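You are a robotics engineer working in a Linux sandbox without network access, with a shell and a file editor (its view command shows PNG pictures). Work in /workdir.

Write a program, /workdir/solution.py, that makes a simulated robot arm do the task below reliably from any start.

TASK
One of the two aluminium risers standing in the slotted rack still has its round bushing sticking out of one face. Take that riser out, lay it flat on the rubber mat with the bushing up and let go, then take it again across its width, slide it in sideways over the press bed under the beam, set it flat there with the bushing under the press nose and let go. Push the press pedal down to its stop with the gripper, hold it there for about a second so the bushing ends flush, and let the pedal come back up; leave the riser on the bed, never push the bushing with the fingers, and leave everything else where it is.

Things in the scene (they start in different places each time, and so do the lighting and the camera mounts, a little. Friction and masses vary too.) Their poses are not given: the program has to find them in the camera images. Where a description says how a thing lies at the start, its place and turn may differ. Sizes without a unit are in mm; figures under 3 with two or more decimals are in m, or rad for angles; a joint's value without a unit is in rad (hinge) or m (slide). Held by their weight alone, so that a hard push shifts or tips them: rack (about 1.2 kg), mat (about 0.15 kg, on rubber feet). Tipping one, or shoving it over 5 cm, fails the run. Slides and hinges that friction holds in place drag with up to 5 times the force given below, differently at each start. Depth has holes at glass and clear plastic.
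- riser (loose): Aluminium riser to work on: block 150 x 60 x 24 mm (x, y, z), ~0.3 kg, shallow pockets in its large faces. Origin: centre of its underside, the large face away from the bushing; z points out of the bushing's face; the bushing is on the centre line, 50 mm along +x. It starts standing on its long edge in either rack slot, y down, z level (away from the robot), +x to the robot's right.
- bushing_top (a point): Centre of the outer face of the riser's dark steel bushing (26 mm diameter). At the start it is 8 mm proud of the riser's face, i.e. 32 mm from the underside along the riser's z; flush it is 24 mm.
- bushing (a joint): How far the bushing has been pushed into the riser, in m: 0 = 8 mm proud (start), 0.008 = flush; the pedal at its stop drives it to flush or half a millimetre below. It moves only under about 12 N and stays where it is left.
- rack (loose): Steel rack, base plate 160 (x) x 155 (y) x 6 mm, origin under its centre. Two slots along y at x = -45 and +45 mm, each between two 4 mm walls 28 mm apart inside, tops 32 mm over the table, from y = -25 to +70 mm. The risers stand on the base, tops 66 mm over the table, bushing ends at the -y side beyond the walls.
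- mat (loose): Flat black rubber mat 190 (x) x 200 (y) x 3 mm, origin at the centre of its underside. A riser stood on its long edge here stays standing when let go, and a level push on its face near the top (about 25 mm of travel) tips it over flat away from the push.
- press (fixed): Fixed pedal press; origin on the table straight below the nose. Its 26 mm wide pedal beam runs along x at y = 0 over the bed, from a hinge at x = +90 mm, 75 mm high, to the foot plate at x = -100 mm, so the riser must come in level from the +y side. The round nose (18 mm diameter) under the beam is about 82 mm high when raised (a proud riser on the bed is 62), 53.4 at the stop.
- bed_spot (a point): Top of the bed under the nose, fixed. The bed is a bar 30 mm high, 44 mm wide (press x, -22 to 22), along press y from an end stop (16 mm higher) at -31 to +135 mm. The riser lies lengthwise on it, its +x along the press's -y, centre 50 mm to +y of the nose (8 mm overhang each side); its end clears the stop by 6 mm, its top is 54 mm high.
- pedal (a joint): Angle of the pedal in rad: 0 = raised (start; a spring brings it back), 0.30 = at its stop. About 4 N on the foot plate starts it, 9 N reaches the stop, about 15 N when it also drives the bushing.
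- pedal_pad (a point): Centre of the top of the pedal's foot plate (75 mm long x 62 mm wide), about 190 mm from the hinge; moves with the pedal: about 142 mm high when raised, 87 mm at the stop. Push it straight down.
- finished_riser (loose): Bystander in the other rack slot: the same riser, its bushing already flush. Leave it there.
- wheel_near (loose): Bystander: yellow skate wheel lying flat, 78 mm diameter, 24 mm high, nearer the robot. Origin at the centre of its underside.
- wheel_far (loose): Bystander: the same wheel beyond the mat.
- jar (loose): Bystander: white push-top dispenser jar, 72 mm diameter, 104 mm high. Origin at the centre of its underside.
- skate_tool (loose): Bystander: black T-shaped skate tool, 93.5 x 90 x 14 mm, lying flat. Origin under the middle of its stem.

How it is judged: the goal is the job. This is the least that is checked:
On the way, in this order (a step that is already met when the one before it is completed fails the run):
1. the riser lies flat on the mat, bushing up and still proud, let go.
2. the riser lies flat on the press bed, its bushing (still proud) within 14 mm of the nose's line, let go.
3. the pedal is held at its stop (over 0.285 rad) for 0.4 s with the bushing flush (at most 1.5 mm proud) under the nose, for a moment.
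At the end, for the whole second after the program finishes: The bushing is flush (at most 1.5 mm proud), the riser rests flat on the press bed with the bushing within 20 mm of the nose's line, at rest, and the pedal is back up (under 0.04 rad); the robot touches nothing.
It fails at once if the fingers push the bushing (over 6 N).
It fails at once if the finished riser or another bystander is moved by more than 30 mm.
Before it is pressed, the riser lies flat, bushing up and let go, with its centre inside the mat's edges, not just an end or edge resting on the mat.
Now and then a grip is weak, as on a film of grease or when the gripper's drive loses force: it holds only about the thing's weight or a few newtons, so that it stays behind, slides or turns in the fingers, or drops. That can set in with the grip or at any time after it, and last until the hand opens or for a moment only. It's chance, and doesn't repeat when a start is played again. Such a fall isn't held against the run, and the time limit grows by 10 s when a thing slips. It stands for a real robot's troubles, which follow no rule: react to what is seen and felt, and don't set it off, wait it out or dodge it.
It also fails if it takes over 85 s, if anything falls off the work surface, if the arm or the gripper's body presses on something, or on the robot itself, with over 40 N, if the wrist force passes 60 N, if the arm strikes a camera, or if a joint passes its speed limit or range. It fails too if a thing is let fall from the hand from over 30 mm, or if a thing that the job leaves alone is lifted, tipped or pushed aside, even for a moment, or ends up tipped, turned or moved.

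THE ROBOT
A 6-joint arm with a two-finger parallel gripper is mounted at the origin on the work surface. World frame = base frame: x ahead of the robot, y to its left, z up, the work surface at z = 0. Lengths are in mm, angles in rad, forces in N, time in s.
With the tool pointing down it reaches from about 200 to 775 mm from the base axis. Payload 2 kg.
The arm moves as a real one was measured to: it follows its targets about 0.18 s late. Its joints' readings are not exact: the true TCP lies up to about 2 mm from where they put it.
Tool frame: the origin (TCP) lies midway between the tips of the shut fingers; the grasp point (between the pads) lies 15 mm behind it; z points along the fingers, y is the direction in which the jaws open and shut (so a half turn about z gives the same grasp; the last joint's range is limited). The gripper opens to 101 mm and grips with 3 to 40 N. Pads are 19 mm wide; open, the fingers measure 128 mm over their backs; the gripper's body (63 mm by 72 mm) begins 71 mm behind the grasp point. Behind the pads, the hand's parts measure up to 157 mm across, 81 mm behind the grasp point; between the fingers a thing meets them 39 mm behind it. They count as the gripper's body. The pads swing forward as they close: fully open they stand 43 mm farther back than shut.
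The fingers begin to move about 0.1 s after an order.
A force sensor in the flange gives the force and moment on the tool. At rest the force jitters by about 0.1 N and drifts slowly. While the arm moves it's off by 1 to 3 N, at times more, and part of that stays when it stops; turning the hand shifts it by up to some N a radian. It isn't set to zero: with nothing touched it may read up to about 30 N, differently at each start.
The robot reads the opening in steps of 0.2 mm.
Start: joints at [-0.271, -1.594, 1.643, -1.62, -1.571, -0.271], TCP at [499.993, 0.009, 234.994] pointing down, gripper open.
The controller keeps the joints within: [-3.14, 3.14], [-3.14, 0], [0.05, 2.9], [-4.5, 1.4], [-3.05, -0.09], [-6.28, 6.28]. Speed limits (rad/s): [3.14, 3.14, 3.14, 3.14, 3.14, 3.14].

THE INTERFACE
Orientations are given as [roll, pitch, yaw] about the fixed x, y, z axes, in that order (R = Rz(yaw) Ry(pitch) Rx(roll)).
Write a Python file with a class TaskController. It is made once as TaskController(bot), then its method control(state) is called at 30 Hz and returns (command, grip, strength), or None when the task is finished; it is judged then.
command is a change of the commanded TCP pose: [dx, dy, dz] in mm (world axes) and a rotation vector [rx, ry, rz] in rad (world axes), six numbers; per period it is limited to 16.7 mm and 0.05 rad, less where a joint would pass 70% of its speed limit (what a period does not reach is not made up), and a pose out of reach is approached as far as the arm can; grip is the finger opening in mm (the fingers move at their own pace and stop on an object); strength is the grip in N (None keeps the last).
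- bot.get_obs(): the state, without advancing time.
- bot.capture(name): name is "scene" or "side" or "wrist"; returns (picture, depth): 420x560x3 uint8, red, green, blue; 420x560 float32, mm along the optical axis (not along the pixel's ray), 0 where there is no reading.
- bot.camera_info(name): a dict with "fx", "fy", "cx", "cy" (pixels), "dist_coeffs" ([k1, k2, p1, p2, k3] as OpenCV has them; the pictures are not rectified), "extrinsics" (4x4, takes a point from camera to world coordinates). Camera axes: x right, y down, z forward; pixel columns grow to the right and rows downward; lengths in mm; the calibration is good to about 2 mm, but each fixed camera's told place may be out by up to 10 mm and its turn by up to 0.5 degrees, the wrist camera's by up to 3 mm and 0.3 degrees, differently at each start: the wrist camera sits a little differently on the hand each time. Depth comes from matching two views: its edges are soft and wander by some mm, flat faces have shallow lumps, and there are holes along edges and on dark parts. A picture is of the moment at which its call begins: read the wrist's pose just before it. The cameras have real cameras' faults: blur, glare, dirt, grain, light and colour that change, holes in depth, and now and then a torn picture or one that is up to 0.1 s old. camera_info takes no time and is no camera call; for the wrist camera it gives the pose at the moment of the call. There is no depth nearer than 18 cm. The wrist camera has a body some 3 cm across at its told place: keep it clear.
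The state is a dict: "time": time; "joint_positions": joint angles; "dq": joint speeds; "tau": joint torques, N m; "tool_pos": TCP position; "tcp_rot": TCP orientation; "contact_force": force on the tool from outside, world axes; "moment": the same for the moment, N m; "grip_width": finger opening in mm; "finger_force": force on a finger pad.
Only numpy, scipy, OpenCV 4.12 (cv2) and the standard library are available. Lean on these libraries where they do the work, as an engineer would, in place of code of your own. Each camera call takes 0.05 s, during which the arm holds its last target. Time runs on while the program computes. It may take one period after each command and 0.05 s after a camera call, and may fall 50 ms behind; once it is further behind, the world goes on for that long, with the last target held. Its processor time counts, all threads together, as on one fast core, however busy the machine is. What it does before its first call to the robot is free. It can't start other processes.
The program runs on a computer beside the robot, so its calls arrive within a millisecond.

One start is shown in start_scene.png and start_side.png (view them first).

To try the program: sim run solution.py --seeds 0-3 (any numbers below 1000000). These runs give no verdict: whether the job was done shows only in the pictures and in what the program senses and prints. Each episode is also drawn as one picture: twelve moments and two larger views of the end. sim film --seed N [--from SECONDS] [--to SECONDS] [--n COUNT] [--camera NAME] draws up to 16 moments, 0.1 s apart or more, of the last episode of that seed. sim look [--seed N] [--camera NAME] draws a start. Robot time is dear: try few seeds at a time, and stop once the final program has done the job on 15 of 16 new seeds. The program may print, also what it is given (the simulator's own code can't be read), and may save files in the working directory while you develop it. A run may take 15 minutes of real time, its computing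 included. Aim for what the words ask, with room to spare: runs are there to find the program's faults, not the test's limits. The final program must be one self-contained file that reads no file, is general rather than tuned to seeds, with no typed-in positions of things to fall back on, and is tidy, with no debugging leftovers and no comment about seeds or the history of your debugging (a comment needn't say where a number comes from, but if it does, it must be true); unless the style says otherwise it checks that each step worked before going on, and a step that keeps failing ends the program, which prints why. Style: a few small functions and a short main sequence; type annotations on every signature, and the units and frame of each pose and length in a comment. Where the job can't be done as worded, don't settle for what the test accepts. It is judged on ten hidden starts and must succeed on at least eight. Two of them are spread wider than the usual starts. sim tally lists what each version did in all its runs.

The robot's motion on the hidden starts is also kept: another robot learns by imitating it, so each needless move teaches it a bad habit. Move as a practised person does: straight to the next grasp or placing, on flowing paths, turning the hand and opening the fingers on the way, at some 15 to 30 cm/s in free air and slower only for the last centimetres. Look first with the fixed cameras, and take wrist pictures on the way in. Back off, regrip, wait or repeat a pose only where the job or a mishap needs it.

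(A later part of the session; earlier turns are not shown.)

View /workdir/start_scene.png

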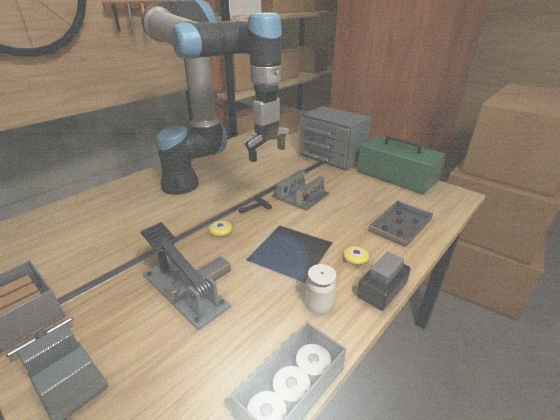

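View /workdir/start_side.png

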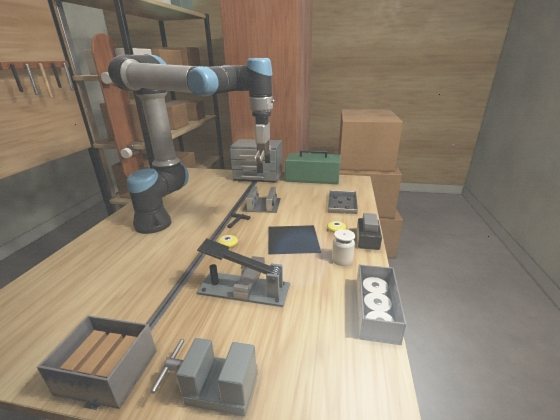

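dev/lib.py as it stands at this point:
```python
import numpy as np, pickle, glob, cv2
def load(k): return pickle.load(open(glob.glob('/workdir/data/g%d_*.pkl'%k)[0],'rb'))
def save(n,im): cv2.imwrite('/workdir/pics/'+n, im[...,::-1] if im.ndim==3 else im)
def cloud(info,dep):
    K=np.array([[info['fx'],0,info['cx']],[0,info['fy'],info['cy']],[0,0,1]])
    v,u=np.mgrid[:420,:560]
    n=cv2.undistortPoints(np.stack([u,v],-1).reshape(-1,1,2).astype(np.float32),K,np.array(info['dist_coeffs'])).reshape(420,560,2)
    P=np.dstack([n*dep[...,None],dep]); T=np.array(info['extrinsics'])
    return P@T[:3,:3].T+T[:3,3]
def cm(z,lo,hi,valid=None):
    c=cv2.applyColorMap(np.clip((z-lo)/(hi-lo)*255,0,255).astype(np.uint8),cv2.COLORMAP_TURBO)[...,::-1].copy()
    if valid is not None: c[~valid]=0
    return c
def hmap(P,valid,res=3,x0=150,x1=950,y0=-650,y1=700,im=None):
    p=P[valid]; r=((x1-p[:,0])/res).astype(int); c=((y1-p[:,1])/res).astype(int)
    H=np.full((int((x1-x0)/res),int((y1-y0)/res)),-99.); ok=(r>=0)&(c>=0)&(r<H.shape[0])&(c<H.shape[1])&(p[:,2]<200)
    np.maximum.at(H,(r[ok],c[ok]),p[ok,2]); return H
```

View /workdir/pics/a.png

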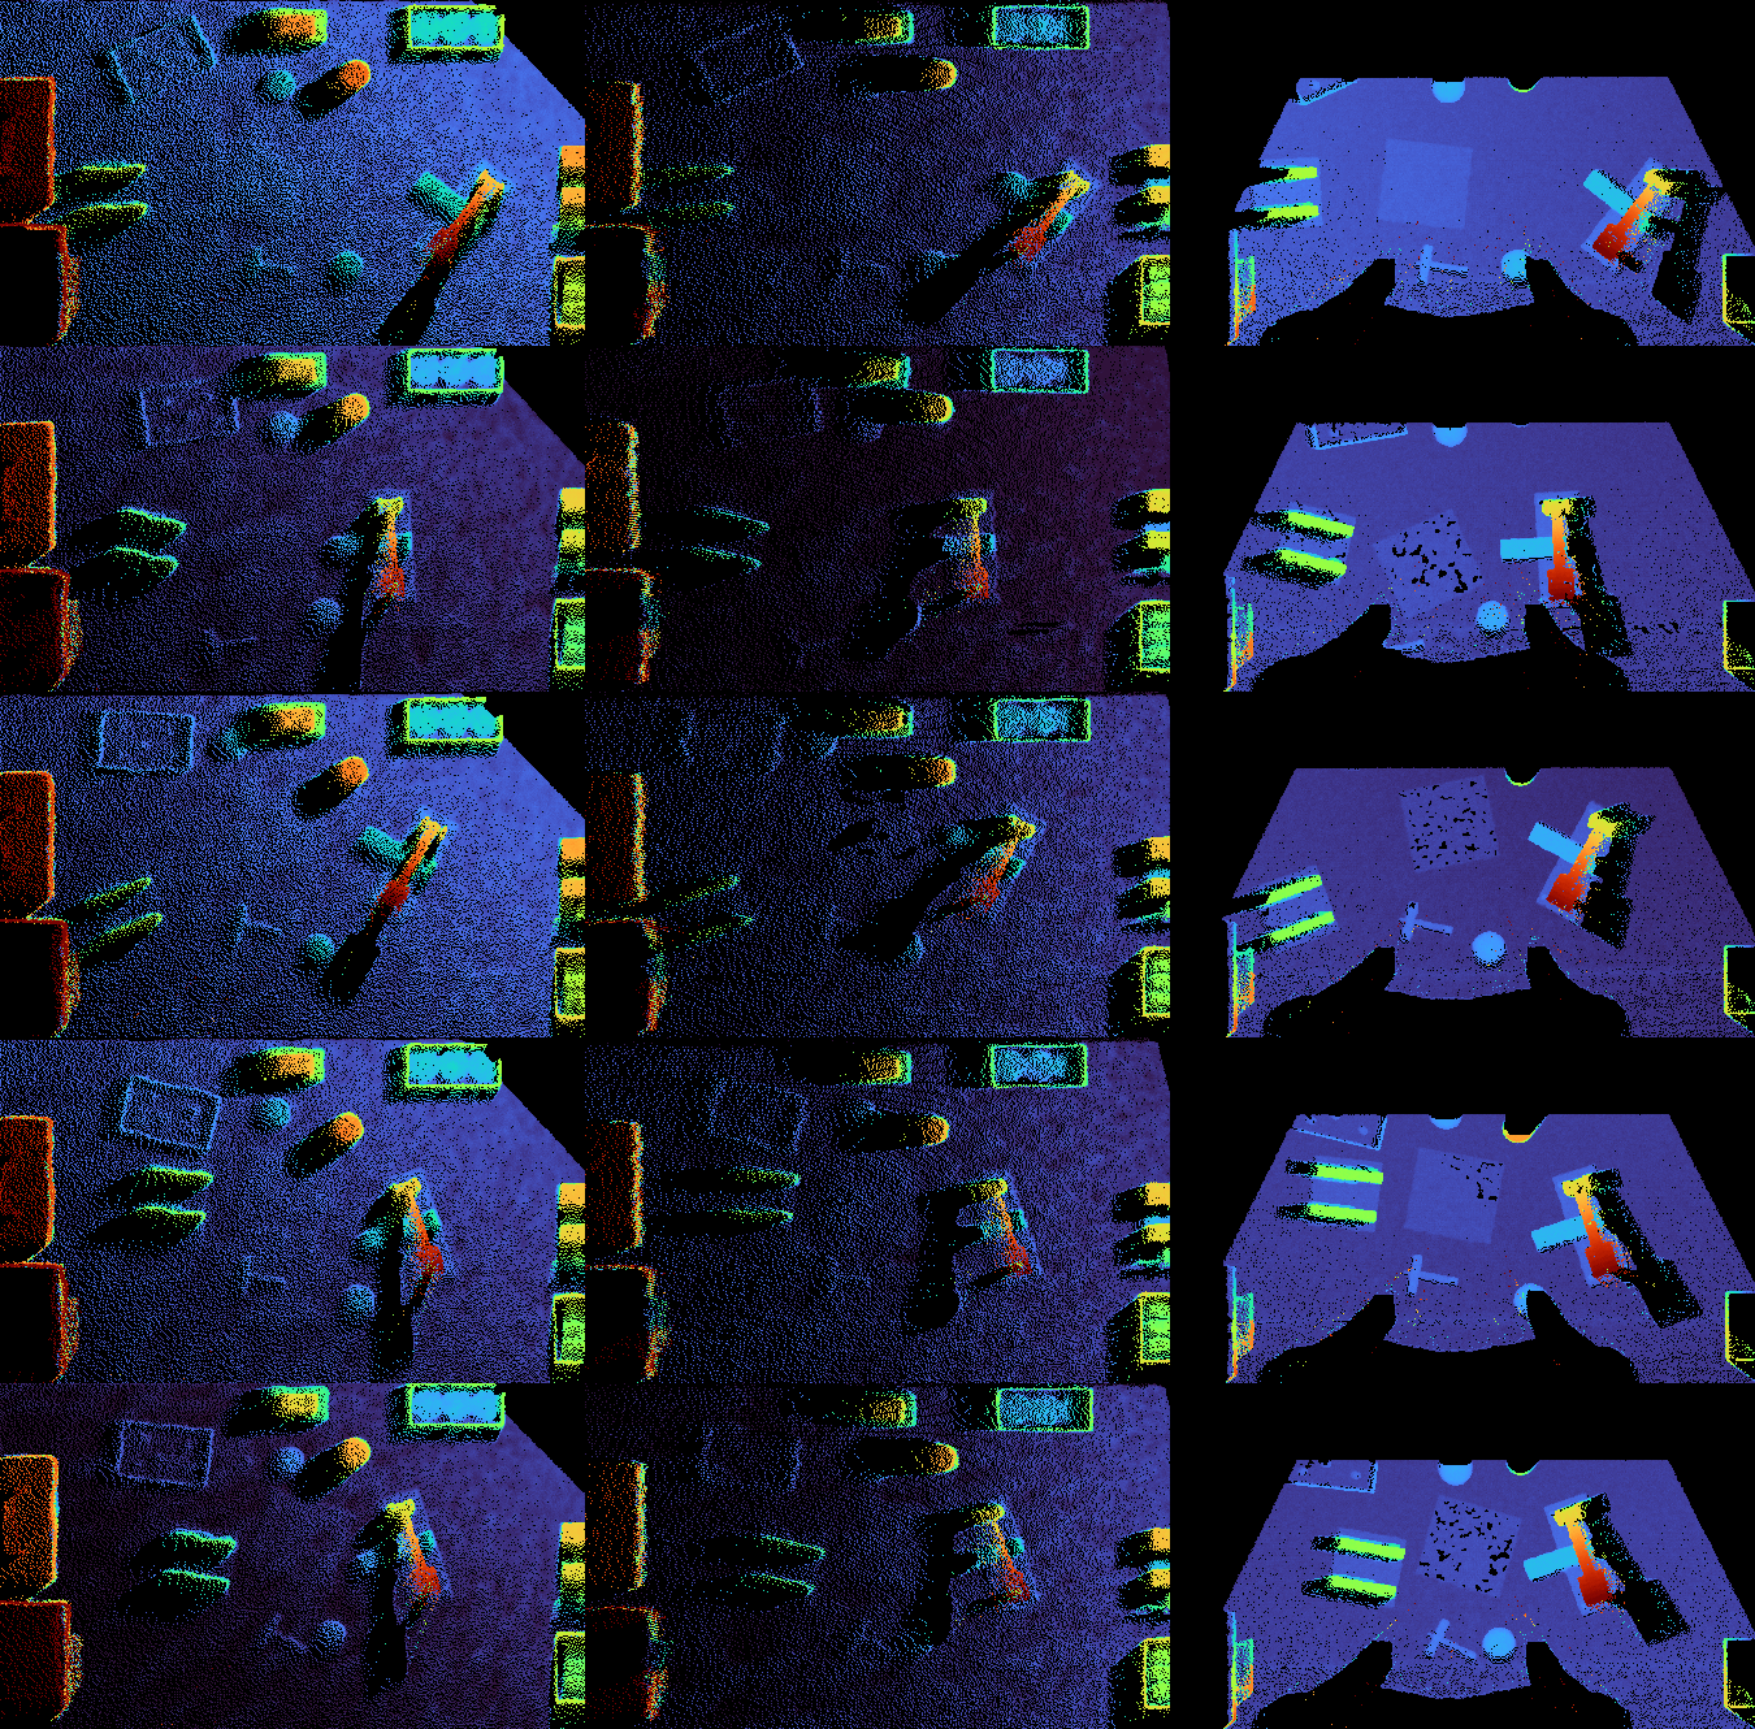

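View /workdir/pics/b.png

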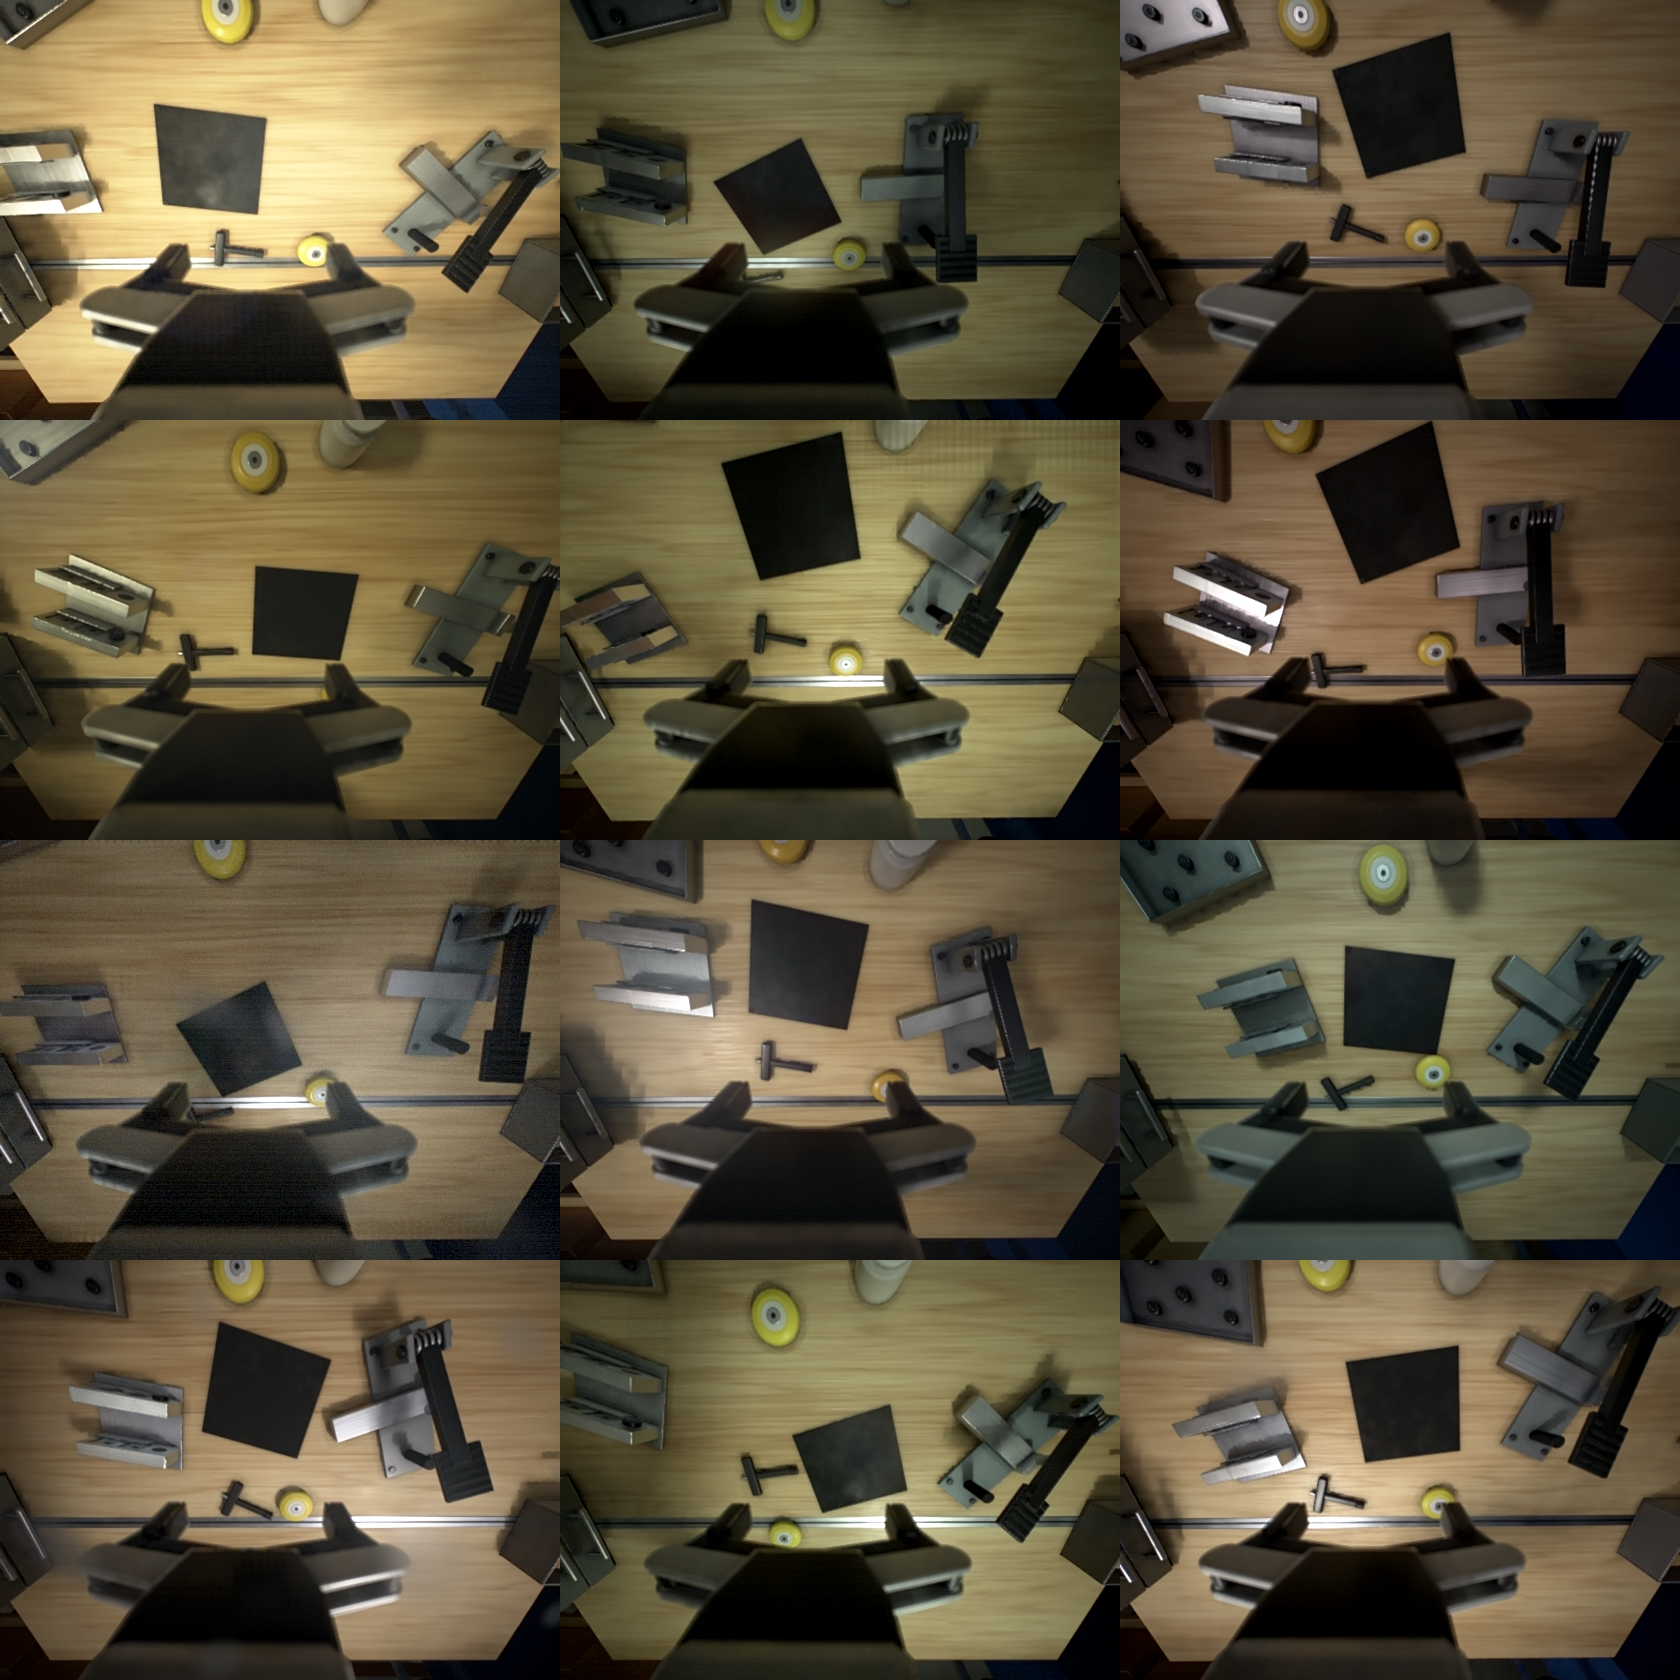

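```bash
cd /workdir; cat > dev/c1.py <<'E'
from lib import *
import time
cv2.setNumThreads(1)
RES=5.; X0,Y0,NX,NY=200,-650,140,270
def level(P,ok):
    p=P[::4,::4][ok[::4,::4]]; p=p[(p[:,0]>150)&(p[:,0]<850)&(abs(p[:,1])<600)]
    c=np.zeros(3); A=np.c_[p[:,:2],np.ones(len(p))]
    for tol in (25,8,4,2.5):
        m=abs(p[:,2]-A@c)<tol; c=np.linalg.lstsq(A[m],p[m,2],rcond=None)[0]
    P[...,2]-=P[...,0]*c[0]+P[...,1]*c[1]+c[2]; return c
def hm(p):
    p=p[p[:,2]<170]
    i=((p[:,0]-X0)/RES+.5).astype(int); j=((p[:,1]-Y0)/RES+.5).astype(int); ok=(i>=0)&(j>=0)&(i<NX)&(j<NY)
    H=np.full((NX,NY),-99,np.float32); np.maximum.at(H,(i[ok],j[ok]),p[ok,2].astype(np.float32)); return H
def rack(x,y):
    z=np.where((abs(abs(x)-45)<14)&(abs(y)<75),62.,3.); return z,(abs(x)<95)&(abs(y)<95)
def press(x,y):
    z=np.zeros_like(x); z[(abs(x)<22)&(y>-31)&(y<135)]=30
    b=((abs(y)<14)&(x<100)&(x>-60))|((abs(y)<31)&(x<=-55)&(x>-125)); z[b]=(142-(x+88)*.31)[b]
    z[(abs(x-90)<15)&(abs(y)<30)]=90
    return z,(abs(x)<145)&(y>-60)&(y<70)|(abs(x)<50)&(y>0)&(y<160)
def search(H,model,yaws,R):
    V=(H>-50).astype(np.float32); Hh=np.clip(H,0,None)*V; g=np.arange(-R,R+1,RES); gx,gy=np.meshgrid(g,g,indexing='ij'); res=[]
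    f=lambda a,k: cv2.filter2D(a,-1,k.astype(np.float32),borderType=cv2.BORDER_CONSTANT)
    for a in yaws:
        T,M=model(np.cos(a)*gx+np.sin(a)*gy,-np.sin(a)*gx+np.cos(a)*gy); T=T*M
        s=(2*f(Hh,T)-f(Hh*Hh,M))/(T*T).sum()
        i,j=np.unravel_index(s.argmax(),s.shape); res.append((s[i,j],X0+i*RES,Y0+j*RES,np.degrees(a)))
    return np.round(max(res),2)
if __name__=='__main__':
  for k in range(12):
    d=load(k); pts={}
    for n in ('scene','side','wrist'):
        i,im,dep=d[n][0]; P=cloud(i,dep); 
        ok=(cv2.dilate(dep,np.ones((3,3)))-cv2.erode(dep,np.ones((3,3)))<dep*0.04)&(dep>0)
        c=level(P,ok); pts[n]=P[ok]
        if n=='wrist': print(k,'plane',c.round(4), (c@[550,0,1]).round(1))
    for names in (('scene',),('scene','side'),('scene','side','wrist'),('wrist',)):
        H=hm(np.vstack([pts[n] for n in names])); t=time.time()
        print('  ',len(names),search(H,rack,np.radians(np.arange(-60,61,6)),135),search(H,press,np.radians(np.arange(-72,73,6)),170),round(time.time()-t,3))
E
python3 dev/c1.py
```

```text
0 plane [-4.9000e-03  6.5000e-03  5.4037e+00] 2.7
   1 [  0.57 515.   430.     0.  ] [   0.75  460.   -380.    -36.  ] 0.191
   2 [  0.63 515.   430.     0.  ] [   0.83  460.   -380.    -36.  ] 0.182
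   3 [  0.66 510.   430.     0.  ] [   0.81  465.   -375.    -36.  ] 0.183
   1 [  0.59 505.   425.     0.  ] [   0.81  465.   -370.    -36.  ] 0.186
1 plane [-0.0052  0.0035  2.2003] -0.7
   1 [  0.52 510.   350.   -18.  ] [   0.7  495.  -205.     0. ] 0.186
   2 [  0.57 510.   350.   -18.  ] [   0.75  495.   -205.      0.  ] 0.18
   3 [  0.73 500.   355.   -12.  ] [   0.79  490.   -195.      6.  ] 0.184
   1 [  0.8 495.  355.  -12. ] [   0.82  490.   -195.      6.  ] 0.183
2 plane [-0.0045  0.0045  3.4405] 0.9
   1 [  0.61 575.   205.    -6.  ] [   0.71  480.   -325.     -6.  ] 0.181
   2 [  0.69 580.   200.    -6.  ] [   0.76  485.   -325.     -6.  ] 0.18
   3 [  0.77 575.   205.    -6.  ] [   0.82  485.   -325.     -6.  ] 0.18
   1 [  0.79 570.   205.    -6.  ] [   0.78  480.   -325.     -6.  ] 0.179
3 plane [-3.7000e-03 -5.0000e-04  1.6477e+00] -0.4
   1 [  0.55 490.   330.   -24.  ] [   0.74  470.   -405.    -18.  ] 0.183
   2 [  0.66 490.   325.   -24.  ] [   0.81  475.   -410.    -18.  ] 0.182
   3 [  0.76 480.   325.   -24.  ] [   0.84  470.   -410.    -18.  ] 0.183
   1 [  0.85 480.   325.   -24.  ] [   0.76  470.   -410.    -18.  ] 0.179
4 plane [-0.005   0.0033 -0.4778] -3.2
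   1 [  0.52 455.   405.    18.  ] [   0.69  565.   -260.    -30.  ] 0.18
   2 [  0.55 455.   400.    18.  ] [   0.78  560.   -260.    -30.  ] 0.182
   3 [  0.78 450.   405.    18.  ] [   0.8  565.  -255.   -30. ] 0.183
   1 [  0.75 450.   405.    18.  ] [   0.85  565.   -255.    -30.  ] 0.18
5 plane [-0.0029  0.0017 -0.279 ] -1.9
   1 [  0.56 485.   295.   -30.  ] [   0.74  540.   -230.      6.  ] 0.185
   2 [  0.61 485.   290.   -30.  ] [   0.8  535.  -235.     6. ] 0.183
   3 [  0.78 485.   300.   -30.  ] [   0.79  540.   -225.      6.  ] 0.182
   1 [  0.82 485.   300.   -30.  ] [   0.8  540.  -220.     6. ] 0.188
6 plane [-5.9000e-03  3.9000e-03  5.4227e+00] 2.2
   1 [  0.6 495.  375.    0. ] [   0.76  565.   -350.     -6.  ] 0.182
   2 [  0.64 495.   375.     0.  ] [   0.82  565.   -350.     -6.  ] 0.183
   3 [  0.79 485.   370.     0.  ] [   0.83  560.   -350.     -6.  ] 0.184
   1 [  0.87 485.   370.     0.  ] [   0.8  560.  -345.    -6. ] 0.18
7 plane [-1.0000e-04  1.4000e-03 -1.1774e+00] -1.2
   1 [ 5.80e-01  5.95e+02  2.90e+02 -1.20e+01] [   0.74  520.   -265.     18.  ] 0.182
   2 [  0.63 595.   290.    -6.  ] [   0.81  520.   -270.     18.  ] 0.179
   3 [  0.84 590.   290.    -6.  ] [   0.87  520.   -270.     18.  ] 0.18
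   1 [  0.81 590.   290.    -6.  ] [   0.86  520.   -270.     18.  ] 0.182
8 plane [-6.5000e-03  1.6000e-03  1.7218e+00] -1.8
   1 [  0.64 525.   220.    12.  ] [   0.69  530.   -325.    -30.  ] 0.181
   2 [  0.59 520.   220.    12.  ] [   0.84  525.   -325.    -30.  ] 0.181
   3 [  0.76 515.   225.    12.  ] [   0.86  525.   -320.    -30.  ] 0.18
   1 [  0.77 510.   225.    12.  ] [   0.84  525.   -320.    -30.  ] 0.179
9 plane [-4.3000e-03 -7.0000e-04  1.8437e+00] -0.5
   1 [  0.61 550.   235.   -12.  ] [   0.73  580.   -255.     18.  ] 0.181
   2 [  0.71 545.   230.   -12.  ] [   0.77  575.   -260.     18.  ] 0.183
   3 [ 4.1e-01  5.3e+02  2.4e+02 -6.0e+00] [   0.67  565.   -250.     18.  ] 0.18
   1 [  0.85 525.   240.   -12.  ] [   0.87  565.   -250.     18.  ] 0.183
10 plane [-0.0049 -0.0023  0.9616] -1.7
   1 [  0.6 580.  375.  -24. ] [   0.77  480.   -365.    -36.  ] 0.183
   2 [  0.7 585.  375.  -24. ] [   0.83  480.   -370.    -36.  ] 0.181
   3 [  0.79 580.   380.   -24.  ] [   0.79  480.   -360.    -36.  ] 0.182
   1 [  0.74 580.   380.   -24.  ] [   0.77  485.   -355.    -36.  ] 0.181
11 plane [-0.0031  0.0049  1.5708] -0.1
   1 [  0.6 515.  270.   12. ] [   0.76  605.   -325.    -24.  ] 0.18
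   2 [  0.59 515.   270.    12.  ] [   0.83  600.   -325.    -24.  ] 0.178
   3 [  0.61 500.   270.    12.  ] [   0.87  600.   -325.    -24.  ] 0.18
   1 [  0.77 500.   270.    12.  ] [   0.81  600.   -325.    -24.  ] 0.181
```

```bash
cd /workdir; cat > dev/ex1.py <<'E'
import sys; sys.path.insert(0,'/workdir/dev')
from c1 import *
import os
from scipy.spatial.transform import Rotation as Ro
class TaskController:
    def __init__(s,bot): s.bot=bot; s.g=s.main(); s.shots=[]; s.log=[]; s.grip=101
    def control(s,st):
        s.st=st
        if not s.log: s.p=st['tool_pos'].copy(); s.R=Ro.from_euler('xyz',st['tcp_rot']); s.v=np.zeros(3)
        s.log.append((st,s.p.copy()))
        return next(s.g,None)
    def shot(s,tag):
        st=s.bot.get_obs(); i=s.bot.camera_info('wrist'); s.shots.append((tag,st,i)+tuple(s.bot.capture('wrist')))
    def go(s,p,yaw,T,tag=None,every=8):
        p0,R0=s.p.copy(),s.R; rv=(Ro.from_euler('xyz',[np.pi,0,yaw])*R0.inv()).as_rotvec(); n=int(T*30)
        for k in range(1,n+1):
            u=k/n; u=u*u*(3-2*u); q=p0+(p-p0)*u; R=Ro.from_rotvec(rv*u)*R0
            c=np.r_[q-s.p,(R*s.R.inv()).as_rotvec()]; s.p,s.R=q,R
            if tag and k%every==0: s.shot(tag)
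            yield c,s.grip,None
    def wait(s,T):
        for _ in range(int(T*30)): yield np.zeros(6),s.grip,None
    def main(s):
        s.shot('start'); pts=[]
        for n in ('scene','side'):
            i=s.bot.camera_info(n); im,dep=s.bot.capture(n); P=cloud(i,dep)
            ok=(cv2.dilate(dep,np.ones((3,3)))-cv2.erode(dep,np.ones((3,3)))<dep*0.04)&(dep>0); level(P,ok); pts.append(P[ok])
        H=hm(np.vstack(pts)); r=search(H,rack,np.radians(np.arange(-60,61,6)),135); pr=search(H,press,np.radians(np.arange(-72,73,6)),170)
        print(r,pr,s.bot.get_obs()['time']); s.grip=50
        a=np.radians(r[3])
        yield from s.go(np.array([r[1],r[2],150]),a-np.pi/2,2.0,'app')
        yield from s.wait(.5); s.shot('rack150')
        yield from s.go(np.array([r[1],r[2],100]),a-np.pi/2,.6)
        yield from s.wait(.5); s.shot('rack100')
        s.grip=60; a=np.radians(pr[3])
        yield from s.go(np.array([pr[1]-170*np.sin(a),pr[2]+170*np.cos(a),120]),a-np.pi/2,2.5)
        yield from s.wait(.5); s.shot('press')
        pickle.dump(dict(shots=s.shots,log=s.log,r=r,pr=pr),open('/workdir/data/e_%d_%d.pkl'%(r[1],r[2]),'wb'))
E
sim run dev/ex1.py --seeds 0-5; ls data
cat > dev/v3.py <<'E'
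from lib import *
rows=[]
for f in sorted(glob.glob('/workdir/data/e_*'))[:3]:
    S=pickle.load(open(f,'rb'))['shots']; S=[S[4],S[-3],S[-1]]
    rows.append(np.hstack([s[3] for s in S])); rows.append(np.hstack([cm(cloud(s[2],s[4])[...,2],-10,100,s[4]>0) for s in S]))
save('a.png',np.vstack(rows[:4]))
E
python3 dev/v3.py
```

View /workdir/pics/a.png

```text
seed 0: ran (8.78 s, 0.23 s of it while the program computed)
  peaks (forces smoothed over 0.04 s; joint_speed as a share of its limit): {'wrist_N': 1.12, 'joint_speed': 0.53}
  printed:
    [  0.66 515.   430.     0.  ] [   0.83  460.   -380.    -36.  ] 0.3833
seed 1: ran (8.77 s, 0.22 s of it while the program computed)
  peaks (forces smoothed over 0.04 s; joint_speed as a share of its limit): {'wrist_N': 0.93, 'joint_speed': 0.57}
  printed:
    [  0.56 510.   350.   -18.  ] [   0.75  495.   -205.      0.  ] 0.3667
seed 2: ran (8.77 s, 0.23 s of it while the program computed)
  peaks (forces smoothed over 0.04 s; joint_speed as a share of its limit): {'wrist_N': 0.87, 'joint_speed': 0.58}
  printed:
    [  0.64 490.   325.   -24.  ] [   0.8  475.  -410.   -18. ] 0.375
seed 3: ran (8.77 s, 0.23 s of it while the program computed)
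  peaks (forces smoothed over 0.04 s; joint_speed as a share of its limit): {'wrist_N': 0.6, 'joint_speed': 0.46}
  printed:
    [  0.68 580.   200.    -6.  ] [   0.75  480.   -325.     -6.  ] 0.375
seed 4: ran (8.75 s, 0.2 s of it while the program computed)
  peaks (forces smoothed over 0.04 s; joint_speed as a share of its limit): {'wrist_N': 1.06, 'joint_speed': 0.46}
  printed:
    [  0.51 455.   400.    18.  ] [   0.78  560.   -265.    -30.  ] 0.35
seed 5: ran (8.76 s, 0.21 s of it while the program computed)
  peaks (forces smoothed over 0.04 s; joint_speed as a share of its limit): {'wrist_N': 0.78, 'joint_speed': 0.58}
  printed:
    [  0.64 485.   290.   -30.  ] [   0.81  535.   -235.      6.  ] 0.3583
seed 0 drawn, picture: /workdir/pics/film_18_0.png
seed 1 drawn, picture: /workdir/pics/film_18_1.png
seed 2 drawn, picture: /workdir/pics/film_18_2.png
seed 3 drawn, picture: /workdir/pics/film_18_3.png
seed 4 drawn, picture: /workdir/pics/film_18_4.png
seed 5 drawn, picture: /workdir/pics/film_18_5.png
6 run
e_455_400.pkl
e_485_290.pkl
e_490_325.pkl
e_510_350.pkl
e_515_430.pkl
e_580_200.pkl
g0_866.pkl
g10_3895.pkl
g11_3892.pkl
g1_867.pkl
g2_1496.pkl
g3_1492.pkl
g4_1493.pkl
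g5_1494.pkl
g6_2692.pkl
g7_2699.pkl
g8_2695.pkl
g9_2698.pkl
```

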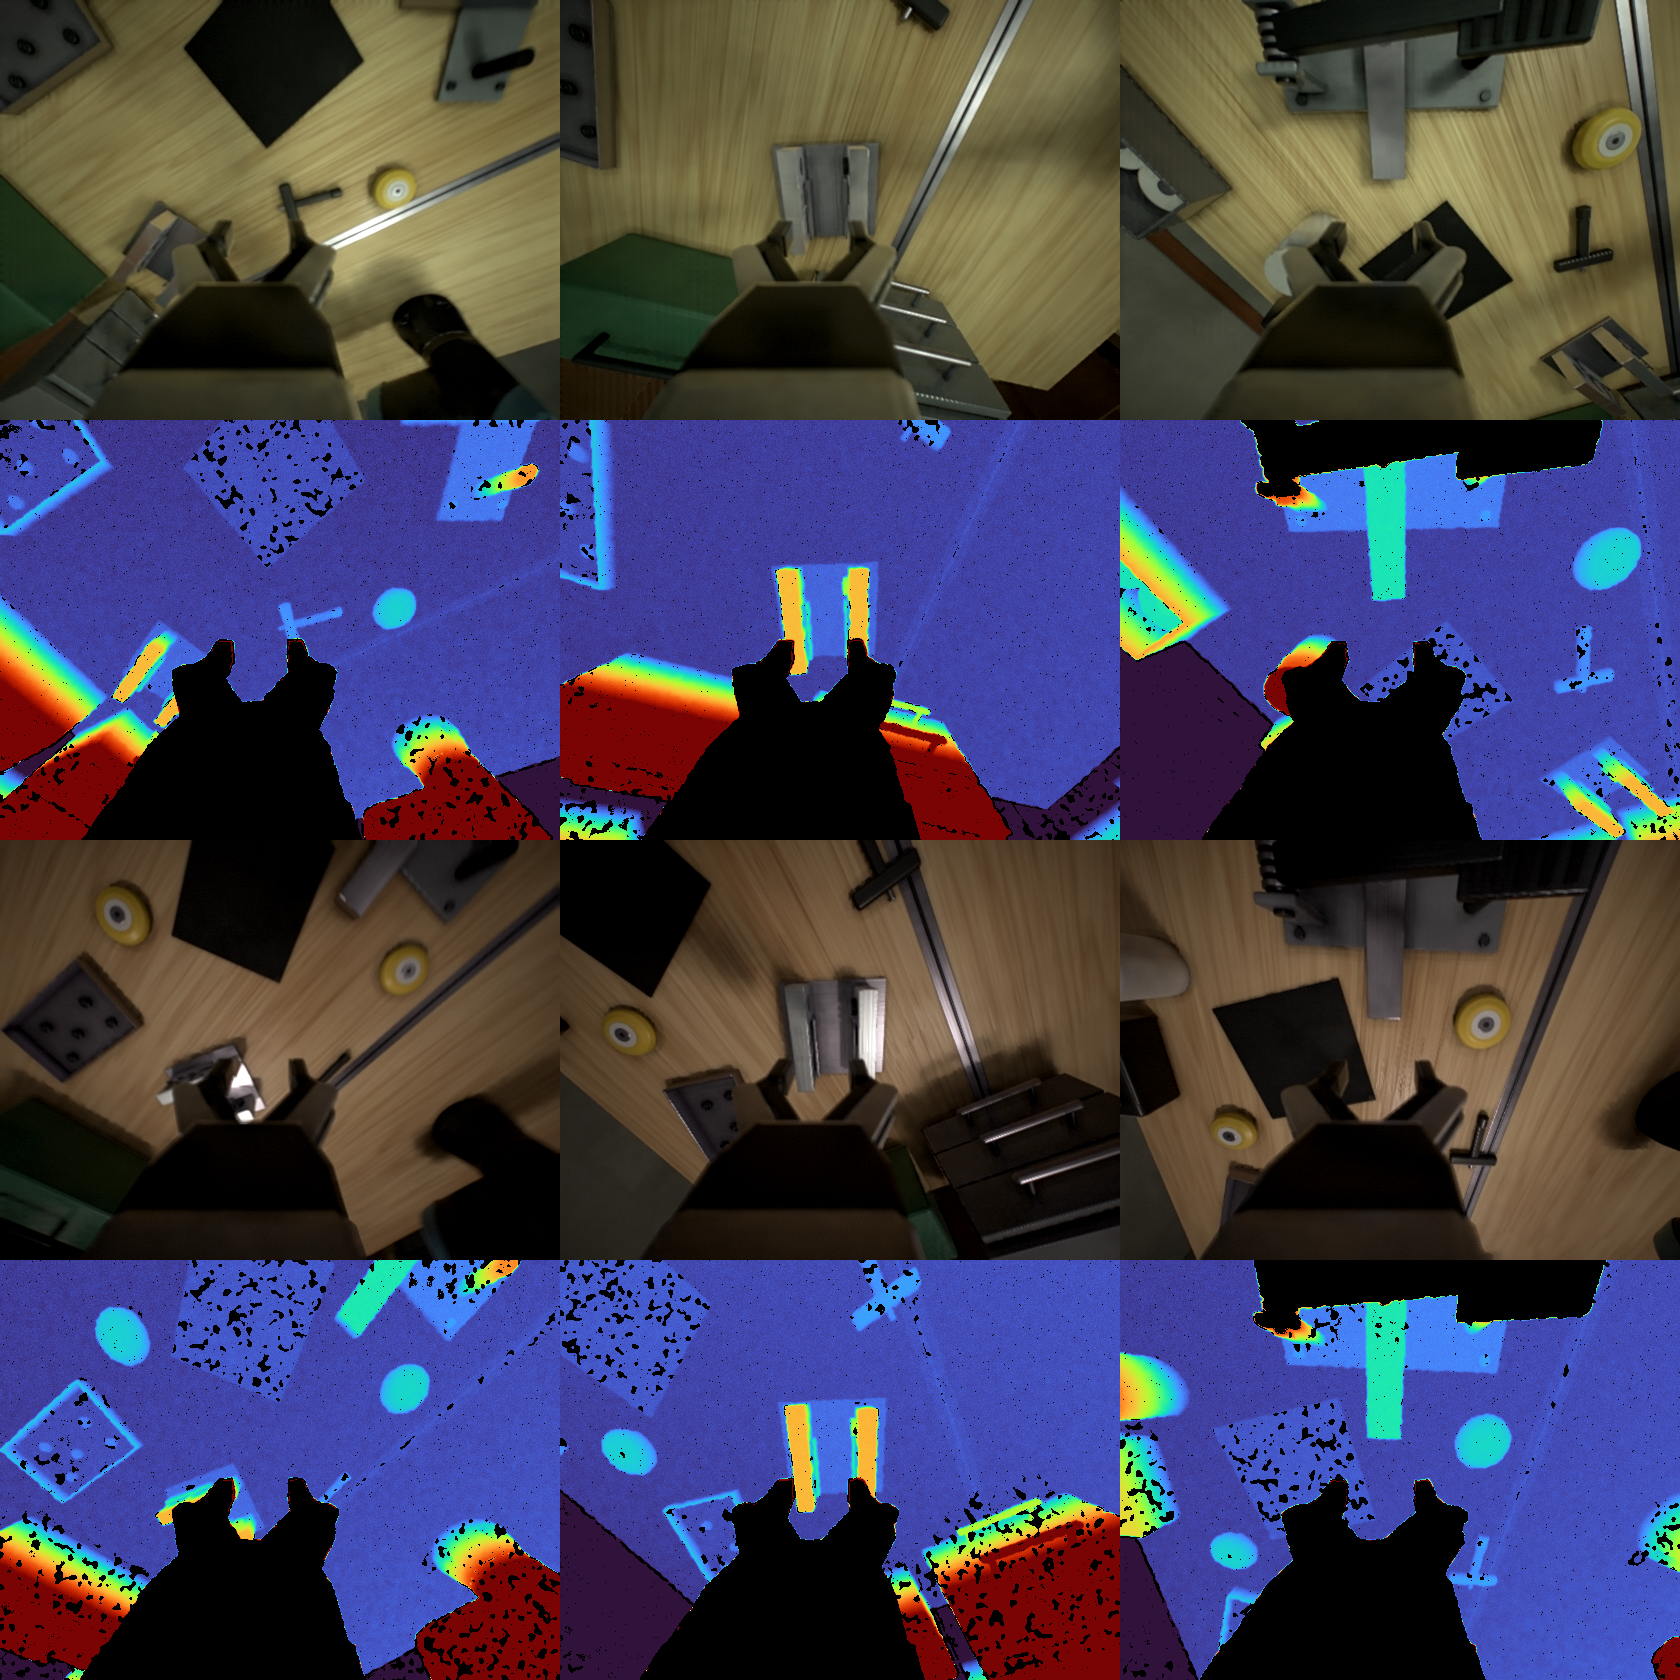

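```bash
cd /workdir; cat > dev/ex2.py <<'E'
import sys; sys.path.insert(0,'/workdir/dev')
from ex1 import *
import ex1
class TaskController(ex1.TaskController):
    def main(s):
        for w,z0 in ((0,8),(24,8),(60,0),(80,-10)):
            s.grip=w
            yield from s.go(np.array([500,30,30. if w==0 else 15]),-np.pi/2,2 if w==0 else .5); yield from s.wait(1)
            print('width',s.st['grip_width'])
            yield from s.go(np.array([500,30,z0]),-np.pi/2,.8); yield from s.wait(.4)
            f0=s.st['contact_force'].copy(); out=[]
            for k in range(120):
                f=s.st['contact_force']-f0; out.append((round(s.p[2],2),round(s.st['tool_pos'][2],2),round(f[2],1)))
                if f[2]>12: break
                s.p=s.p+[0,0,-.2]; yield np.array([0,0,-.2,0,0,0]),w,None
            for k in range(12):
                yield from s.wait(.04); f=s.st['contact_force']-f0; out.append((round(s.p[2],2),round(s.st['tool_pos'][2],2),round(f[2],1)))
            print(np.array(out[-22:]).T.tolist())
            yield from s.go(np.array([500,30,15.]),-np.pi/2,.5)
        print([(round(l[0]['time'],2),l[0]['grip_width']) for l in s.log[:45:3]])
E
sim run dev/ex2.py --seeds 1
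cat > dev/v4.py <<'E'
from lib import *
np.set_printoptions(precision=2,suppress=True,linewidth=150)
L=pickle.load(open('/workdir/data/e_510_350.pkl','rb'))['log']
for st,p in L[::5]: print('%.2f'%st['time'],p,st['tool_pos']-p,st['contact_force']-L[0][0]['contact_force'],(st['moment']-L[0][0]['moment'])*10)
E
python3 dev/v4.py
```

```text
seed 1: ran (22.87 s)
  peaks (forces smoothed over 0.04 s; joint_speed as a share of its limit): {'wrist_N': 30.94, 'joint_speed': 0.38}
  printed:
    width -0.0
    [[3.4, 3.2, 3.0, 2.8, 2.6, 2.4, 2.2, 2.0, 1.8, 1.6, 1.6, 1.6, 1.6, 1.6, 1.6, 1.6, 1.6, 1.6, 1.6, 1.6, 1.6, 1.6], [4.45, 4.26, 4.06, 3.85, 3.66, 3.45, 3.26, 3.06, 2.98, 2.91, 2.85, 2.8, 2.77, 2.74, 2.72, 2.7, 2.69, 2.69, 2.69, 2.69, 2.68, 2.68], [0.3, 0.5, 0.6, 0.5, 0.3, 0.8, 0.8, 3.9, 9.1, 12.9, 16.7, 20.0, 22.9, 24.5, 25.7, 26.6, 27.1, 27.7, 27.9, 27.9, 28.1, 28.2]]
    width 24.0
    [[1.2, 1.0, 0.8, 0.6, 0.4, 0.2, -0.0, -0.2, -0.4, -0.6, -0.6, -0.6, -0.6, -0.6, -0.6, -0.6, -0.6, -0.6, -0.6, -0.6, -0.6, -0.6], [2.26, 2.06, 1.86, 1.66, 1.45, 1.26, 1.05, 0.94, 0.88, 0.81, 0.75, 0.69, 0.66, 0.63, 0.61, 0.6, 0.58, 0.58, 0.58, 0.58, 0.57, 0.57], [-0.6, -0.4, -0.4, -0.4, -0.0, 0.3, 1.6, 6.9, 10.2, 13.6, 17.1, 20.6, 23.1, 25.2, 26.2, 27.1, 27.4, 27.8, 28.2, 28.3, 28.6, 28.7]]
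    width 60.00000000000001
    [[-7.8, -8.0, -8.2, -8.4, -8.6, -8.8, -9.0, -9.2, -9.4, -9.6, -9.6, -9.6, -9.6, -9.6, -9.6, -9.6, -9.6, -9.6, -9.6, -9.6, -9.6, -9.6], [-6.74, -6.95, -7.14, -7.34, -7.54, -7.74, -7.94, -8.06, -8.14, -8.21, -8.28, -8.35, -8.4, -8.43, -8.45, -8.47, -8.48, -8.49, -8.5, -8.5, -8.5, -8.5], [0.1, 0.2, 0.1, -0.1, -0.1, 0.5, 1.6, 7.3, 10.5, 13.8, 17.2, 20.3, 22.8, 24.3, 25.6, 26.3, 26.9, 27.4, 27.5, 27.9, 27.9, 28.1]]
    width 80.0
    [[-17.6, -17.8, -18.0, -18.2, -18.4, -18.6, -18.8, -19.0, -19.2, -19.4, -19.4, -19.4, -19.4, -19.4, -19.4, -19.4, -19.4, -19.4, -19.4, -19.4, -19.4, -19.4], [-16.55, -16.74, -16.95, -17.14, -17.34, -17.55, -17.74, -17.89, -17.98, -18.06, -18.13, -18.21, -18.26, -18.31, -18.33, -18.35, -18.36, -18.37, -18.37, -18.37, -18.38, -18.38], [-0.5, -0.7, -1.0, -0.7, -0.5, -0.0, -0.0, 5.5, 9.3, 12.7, 16.7, 19.9, 22.3, 23.8, 25.1, 25.8, 26.2, 26.6, 27.0, 27.2, 27.3, 27.5]]
    [(0.0, 100.80000000000001), (0.1, 100.80000000000001), (0.2, 94.56), (0.3, 84.8), (0.4, 71.84), (0.5, 56.0), (0.6, 38.720000000000006), (0.7, 25.92), (0.8, 13.280000000000001), (0.9, 0.8), (1.0, -0.0), (1.1, -0.0), (1.2, -0.0), (1.3, -0.0), (1.4, -0.0)]
seed 1 drawn, picture: /workdir/pics/film_19_1.png
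1 run
0.00 [499.99   0.01 234.99] [0. 0. 0.] [0. 0. 0.] [0. 0. 0.]
0.53 [500.19   6.9  233.32] [-0.16 -6.2   1.52] [-0.77  0.11  0.57] [-0.58  0.01  0.06]
0.75 [500.73  25.94 228.7 ] [ -0.4  -15.55   3.77] [-0.3   0.04 -1.65] [-0.77 -0.02  0.08]
0.92 [501.56  54.7  221.71] [ -0.61 -27.68   6.71] [-1.8  -0.41 -0.31] [-0.67 -0.13  0.01]
1.13 [502.59  90.75 212.96] [ -0.67 -33.4    8.12] [-3.   -1.16 -0.09] [-0.67 -0.27 -0.06]
1.35 [503.76 131.66 203.02] [ -0.54 -32.56   7.89] [-3.82 -1.41  0.49] [ 0.45 -0.03  0.08]
1.52 [505.   175.01 192.5 ] [ -0.66 -43.09  10.51] [-4.49 -2.96  0.78] [-0.29 -0.23  0.11]
1.73 [506.24 218.35 181.97] [ -0.63 -39.44   9.61] [-7.18 -0.65 -0.49] [-0.36 -0.15  0.11]
1.95 [507.41 259.26 172.04] [ -0.29 -31.23   7.67] [-6.65  2.18 -1.19] [ 2.44 -0.35  0.37]
2.12 [508.44 295.31 163.28] [ -0.55 -35.95   8.84] [-10.17   0.76  -0.56] [ 0.1  -0.29  0.57]
2.33 [509.26 324.07 156.3 ] [ -0.45 -25.24   6.15] [-10.18   1.56   0.43] [ 0.5  -0.44  0.75]
2.50 [509.8  343.11 151.67] [ -0.37 -20.9    5.13] [-10.46   3.62  -0.16] [ 0.83 -0.74  0.82]
2.72 [510. 350. 150.] [-0.18 -7.71  1.92] [-11.11   3.19   0.16] [ 0.92 -0.6   0.9 ]
2.88 [510. 350. 150.] [-0.07 -1.59  0.34] [-11.91   3.86   0.22] [ 0.79 -0.67  0.95]
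3.05 [510. 350. 150.] [-0.02 -0.27  0.05] [-11.61   3.46   0.12] [ 0.51 -0.65  0.91]
3.22 [510. 350. 150.] [-0.01 -0.05  0.  ] [-11.53   3.83   0.27] [ 0.45 -0.69  0.95]
3.43 [510.   350.   140.57] [0.08 0.03 8.49] [-11.46   3.86   1.  ] [ 0.41 -0.55  0.92]
3.60 [510.   350.   120.85] [ 0.18  0.07 18.53] [-11.1    3.64  -0.69] [ 0.41 -0.67  1.06]
3.77 [510.  350.  103.7] [ 0.15  0.06 17.95] [-11.37   5.15  -0.8 ] [ 0.58 -0.71  0.71]
3.93 [510. 350. 100.] [-0.05 -0.03  6.29] [-11.88   4.17  -1.28] [ 0.5  -0.58  0.99]
4.10 [510. 350. 100.] [-0.05 -0.03  1.1 ] [-11.73   4.45  -0.77] [ 0.57 -0.8   0.94]
4.27 [510. 350. 100.] [-0.01 -0.    0.18] [-11.44   4.01  -0.17] [ 0.44 -0.64  0.82]
4.48 [509.97 349.19 100.04] [ 0.03  0.79 -0.02] [-11.76   4.15  -0.25] [ 0.68 -0.75  0.82]
4.65 [509.63 340.56 100.49] [ 0.29  7.64 -0.4 ] [-11.23   3.71   0.31] [ 0.98 -0.74  0.91]
4.82 [508.97 323.59 101.37] [ 0.63 16.08 -0.86] [-11.15   4.54  -0.19] [ 0.96 -0.77  0.86]
4.98 [508.04 299.63 102.62] [ 1.01 23.61 -1.22] [-12.31   2.98   1.16] [ 0.95 -0.63  0.99]
5.15 [506.89 270.05 104.15] [ 1.37 29.77 -1.5 ] [-11.17   3.76   0.62] [ 0.81 -0.61  0.82]
5.32 [505.57 236.24 105.91] [ 1.68 34.49 -1.71] [-11.99   3.96   0.75] [ 0.76 -0.6   0.74]
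5.48 [504.14 199.55 107.82] [ 1.93 37.79 -1.85] [-11.25   4.17   0.12] [ 0.7  -0.59  0.72]
5.65 [502.65 161.35 109.8 ] [ 2.08 39.65 -1.94] [-9.84  3.83 -1.79] [ 0.81 -0.67  0.91]
5.82 [501.16 123.02 111.79] [ 2.15 40.1  -1.98] [-11.85   3.52  -1.15] [ 0.58 -0.72  0.7 ]
5.98 [499.71  85.91 113.72] [ 2.12 39.13 -1.95] [-13.4    1.46  -0.7 ] [ 0.4  -0.57  0.63]
6.15 [498.37  51.41 115.51] [ 1.99 36.74 -1.85] [-10.25   3.32  -0.13] [ 0.27 -0.53  0.71]
6.32 [497.18  20.88 117.1 ] [ 1.83 32.9  -1.62] [-11.23   2.86  -0.71] [ 0.26 -0.68  0.55]
6.48 [496.2   -4.31 118.41] [ 1.47 27.62 -1.42] [-10.08   1.64  -1.16] [ 0.29 -0.54  0.73]
6.65 [495.48 -22.79 119.37] [ 1.08 20.88 -1.08] [-10.38   1.62   0.12] [ 0.14 -0.52  0.58]
6.82 [495.07 -33.2  119.91] [ 0.65 12.68 -0.66] [-10.29   2.68  -1.67] [ 0.2  -0.57  0.61]
6.98 [495. -35. 120.] [ 0.22  3.86 -0.21] [-9.93  1.82  0.17] [ 0.01 -0.51  0.73]
7.15 [495. -35. 120.] [ 0.04  0.68 -0.05] [-10.5    2.09   0.11] [ 0.36 -0.51  0.63]
7.32 [495. -35. 120.] [ 0.01  0.11 -0.  ] [-10.66   1.62   0.2 ] [ 0.46 -0.56  0.58]
```

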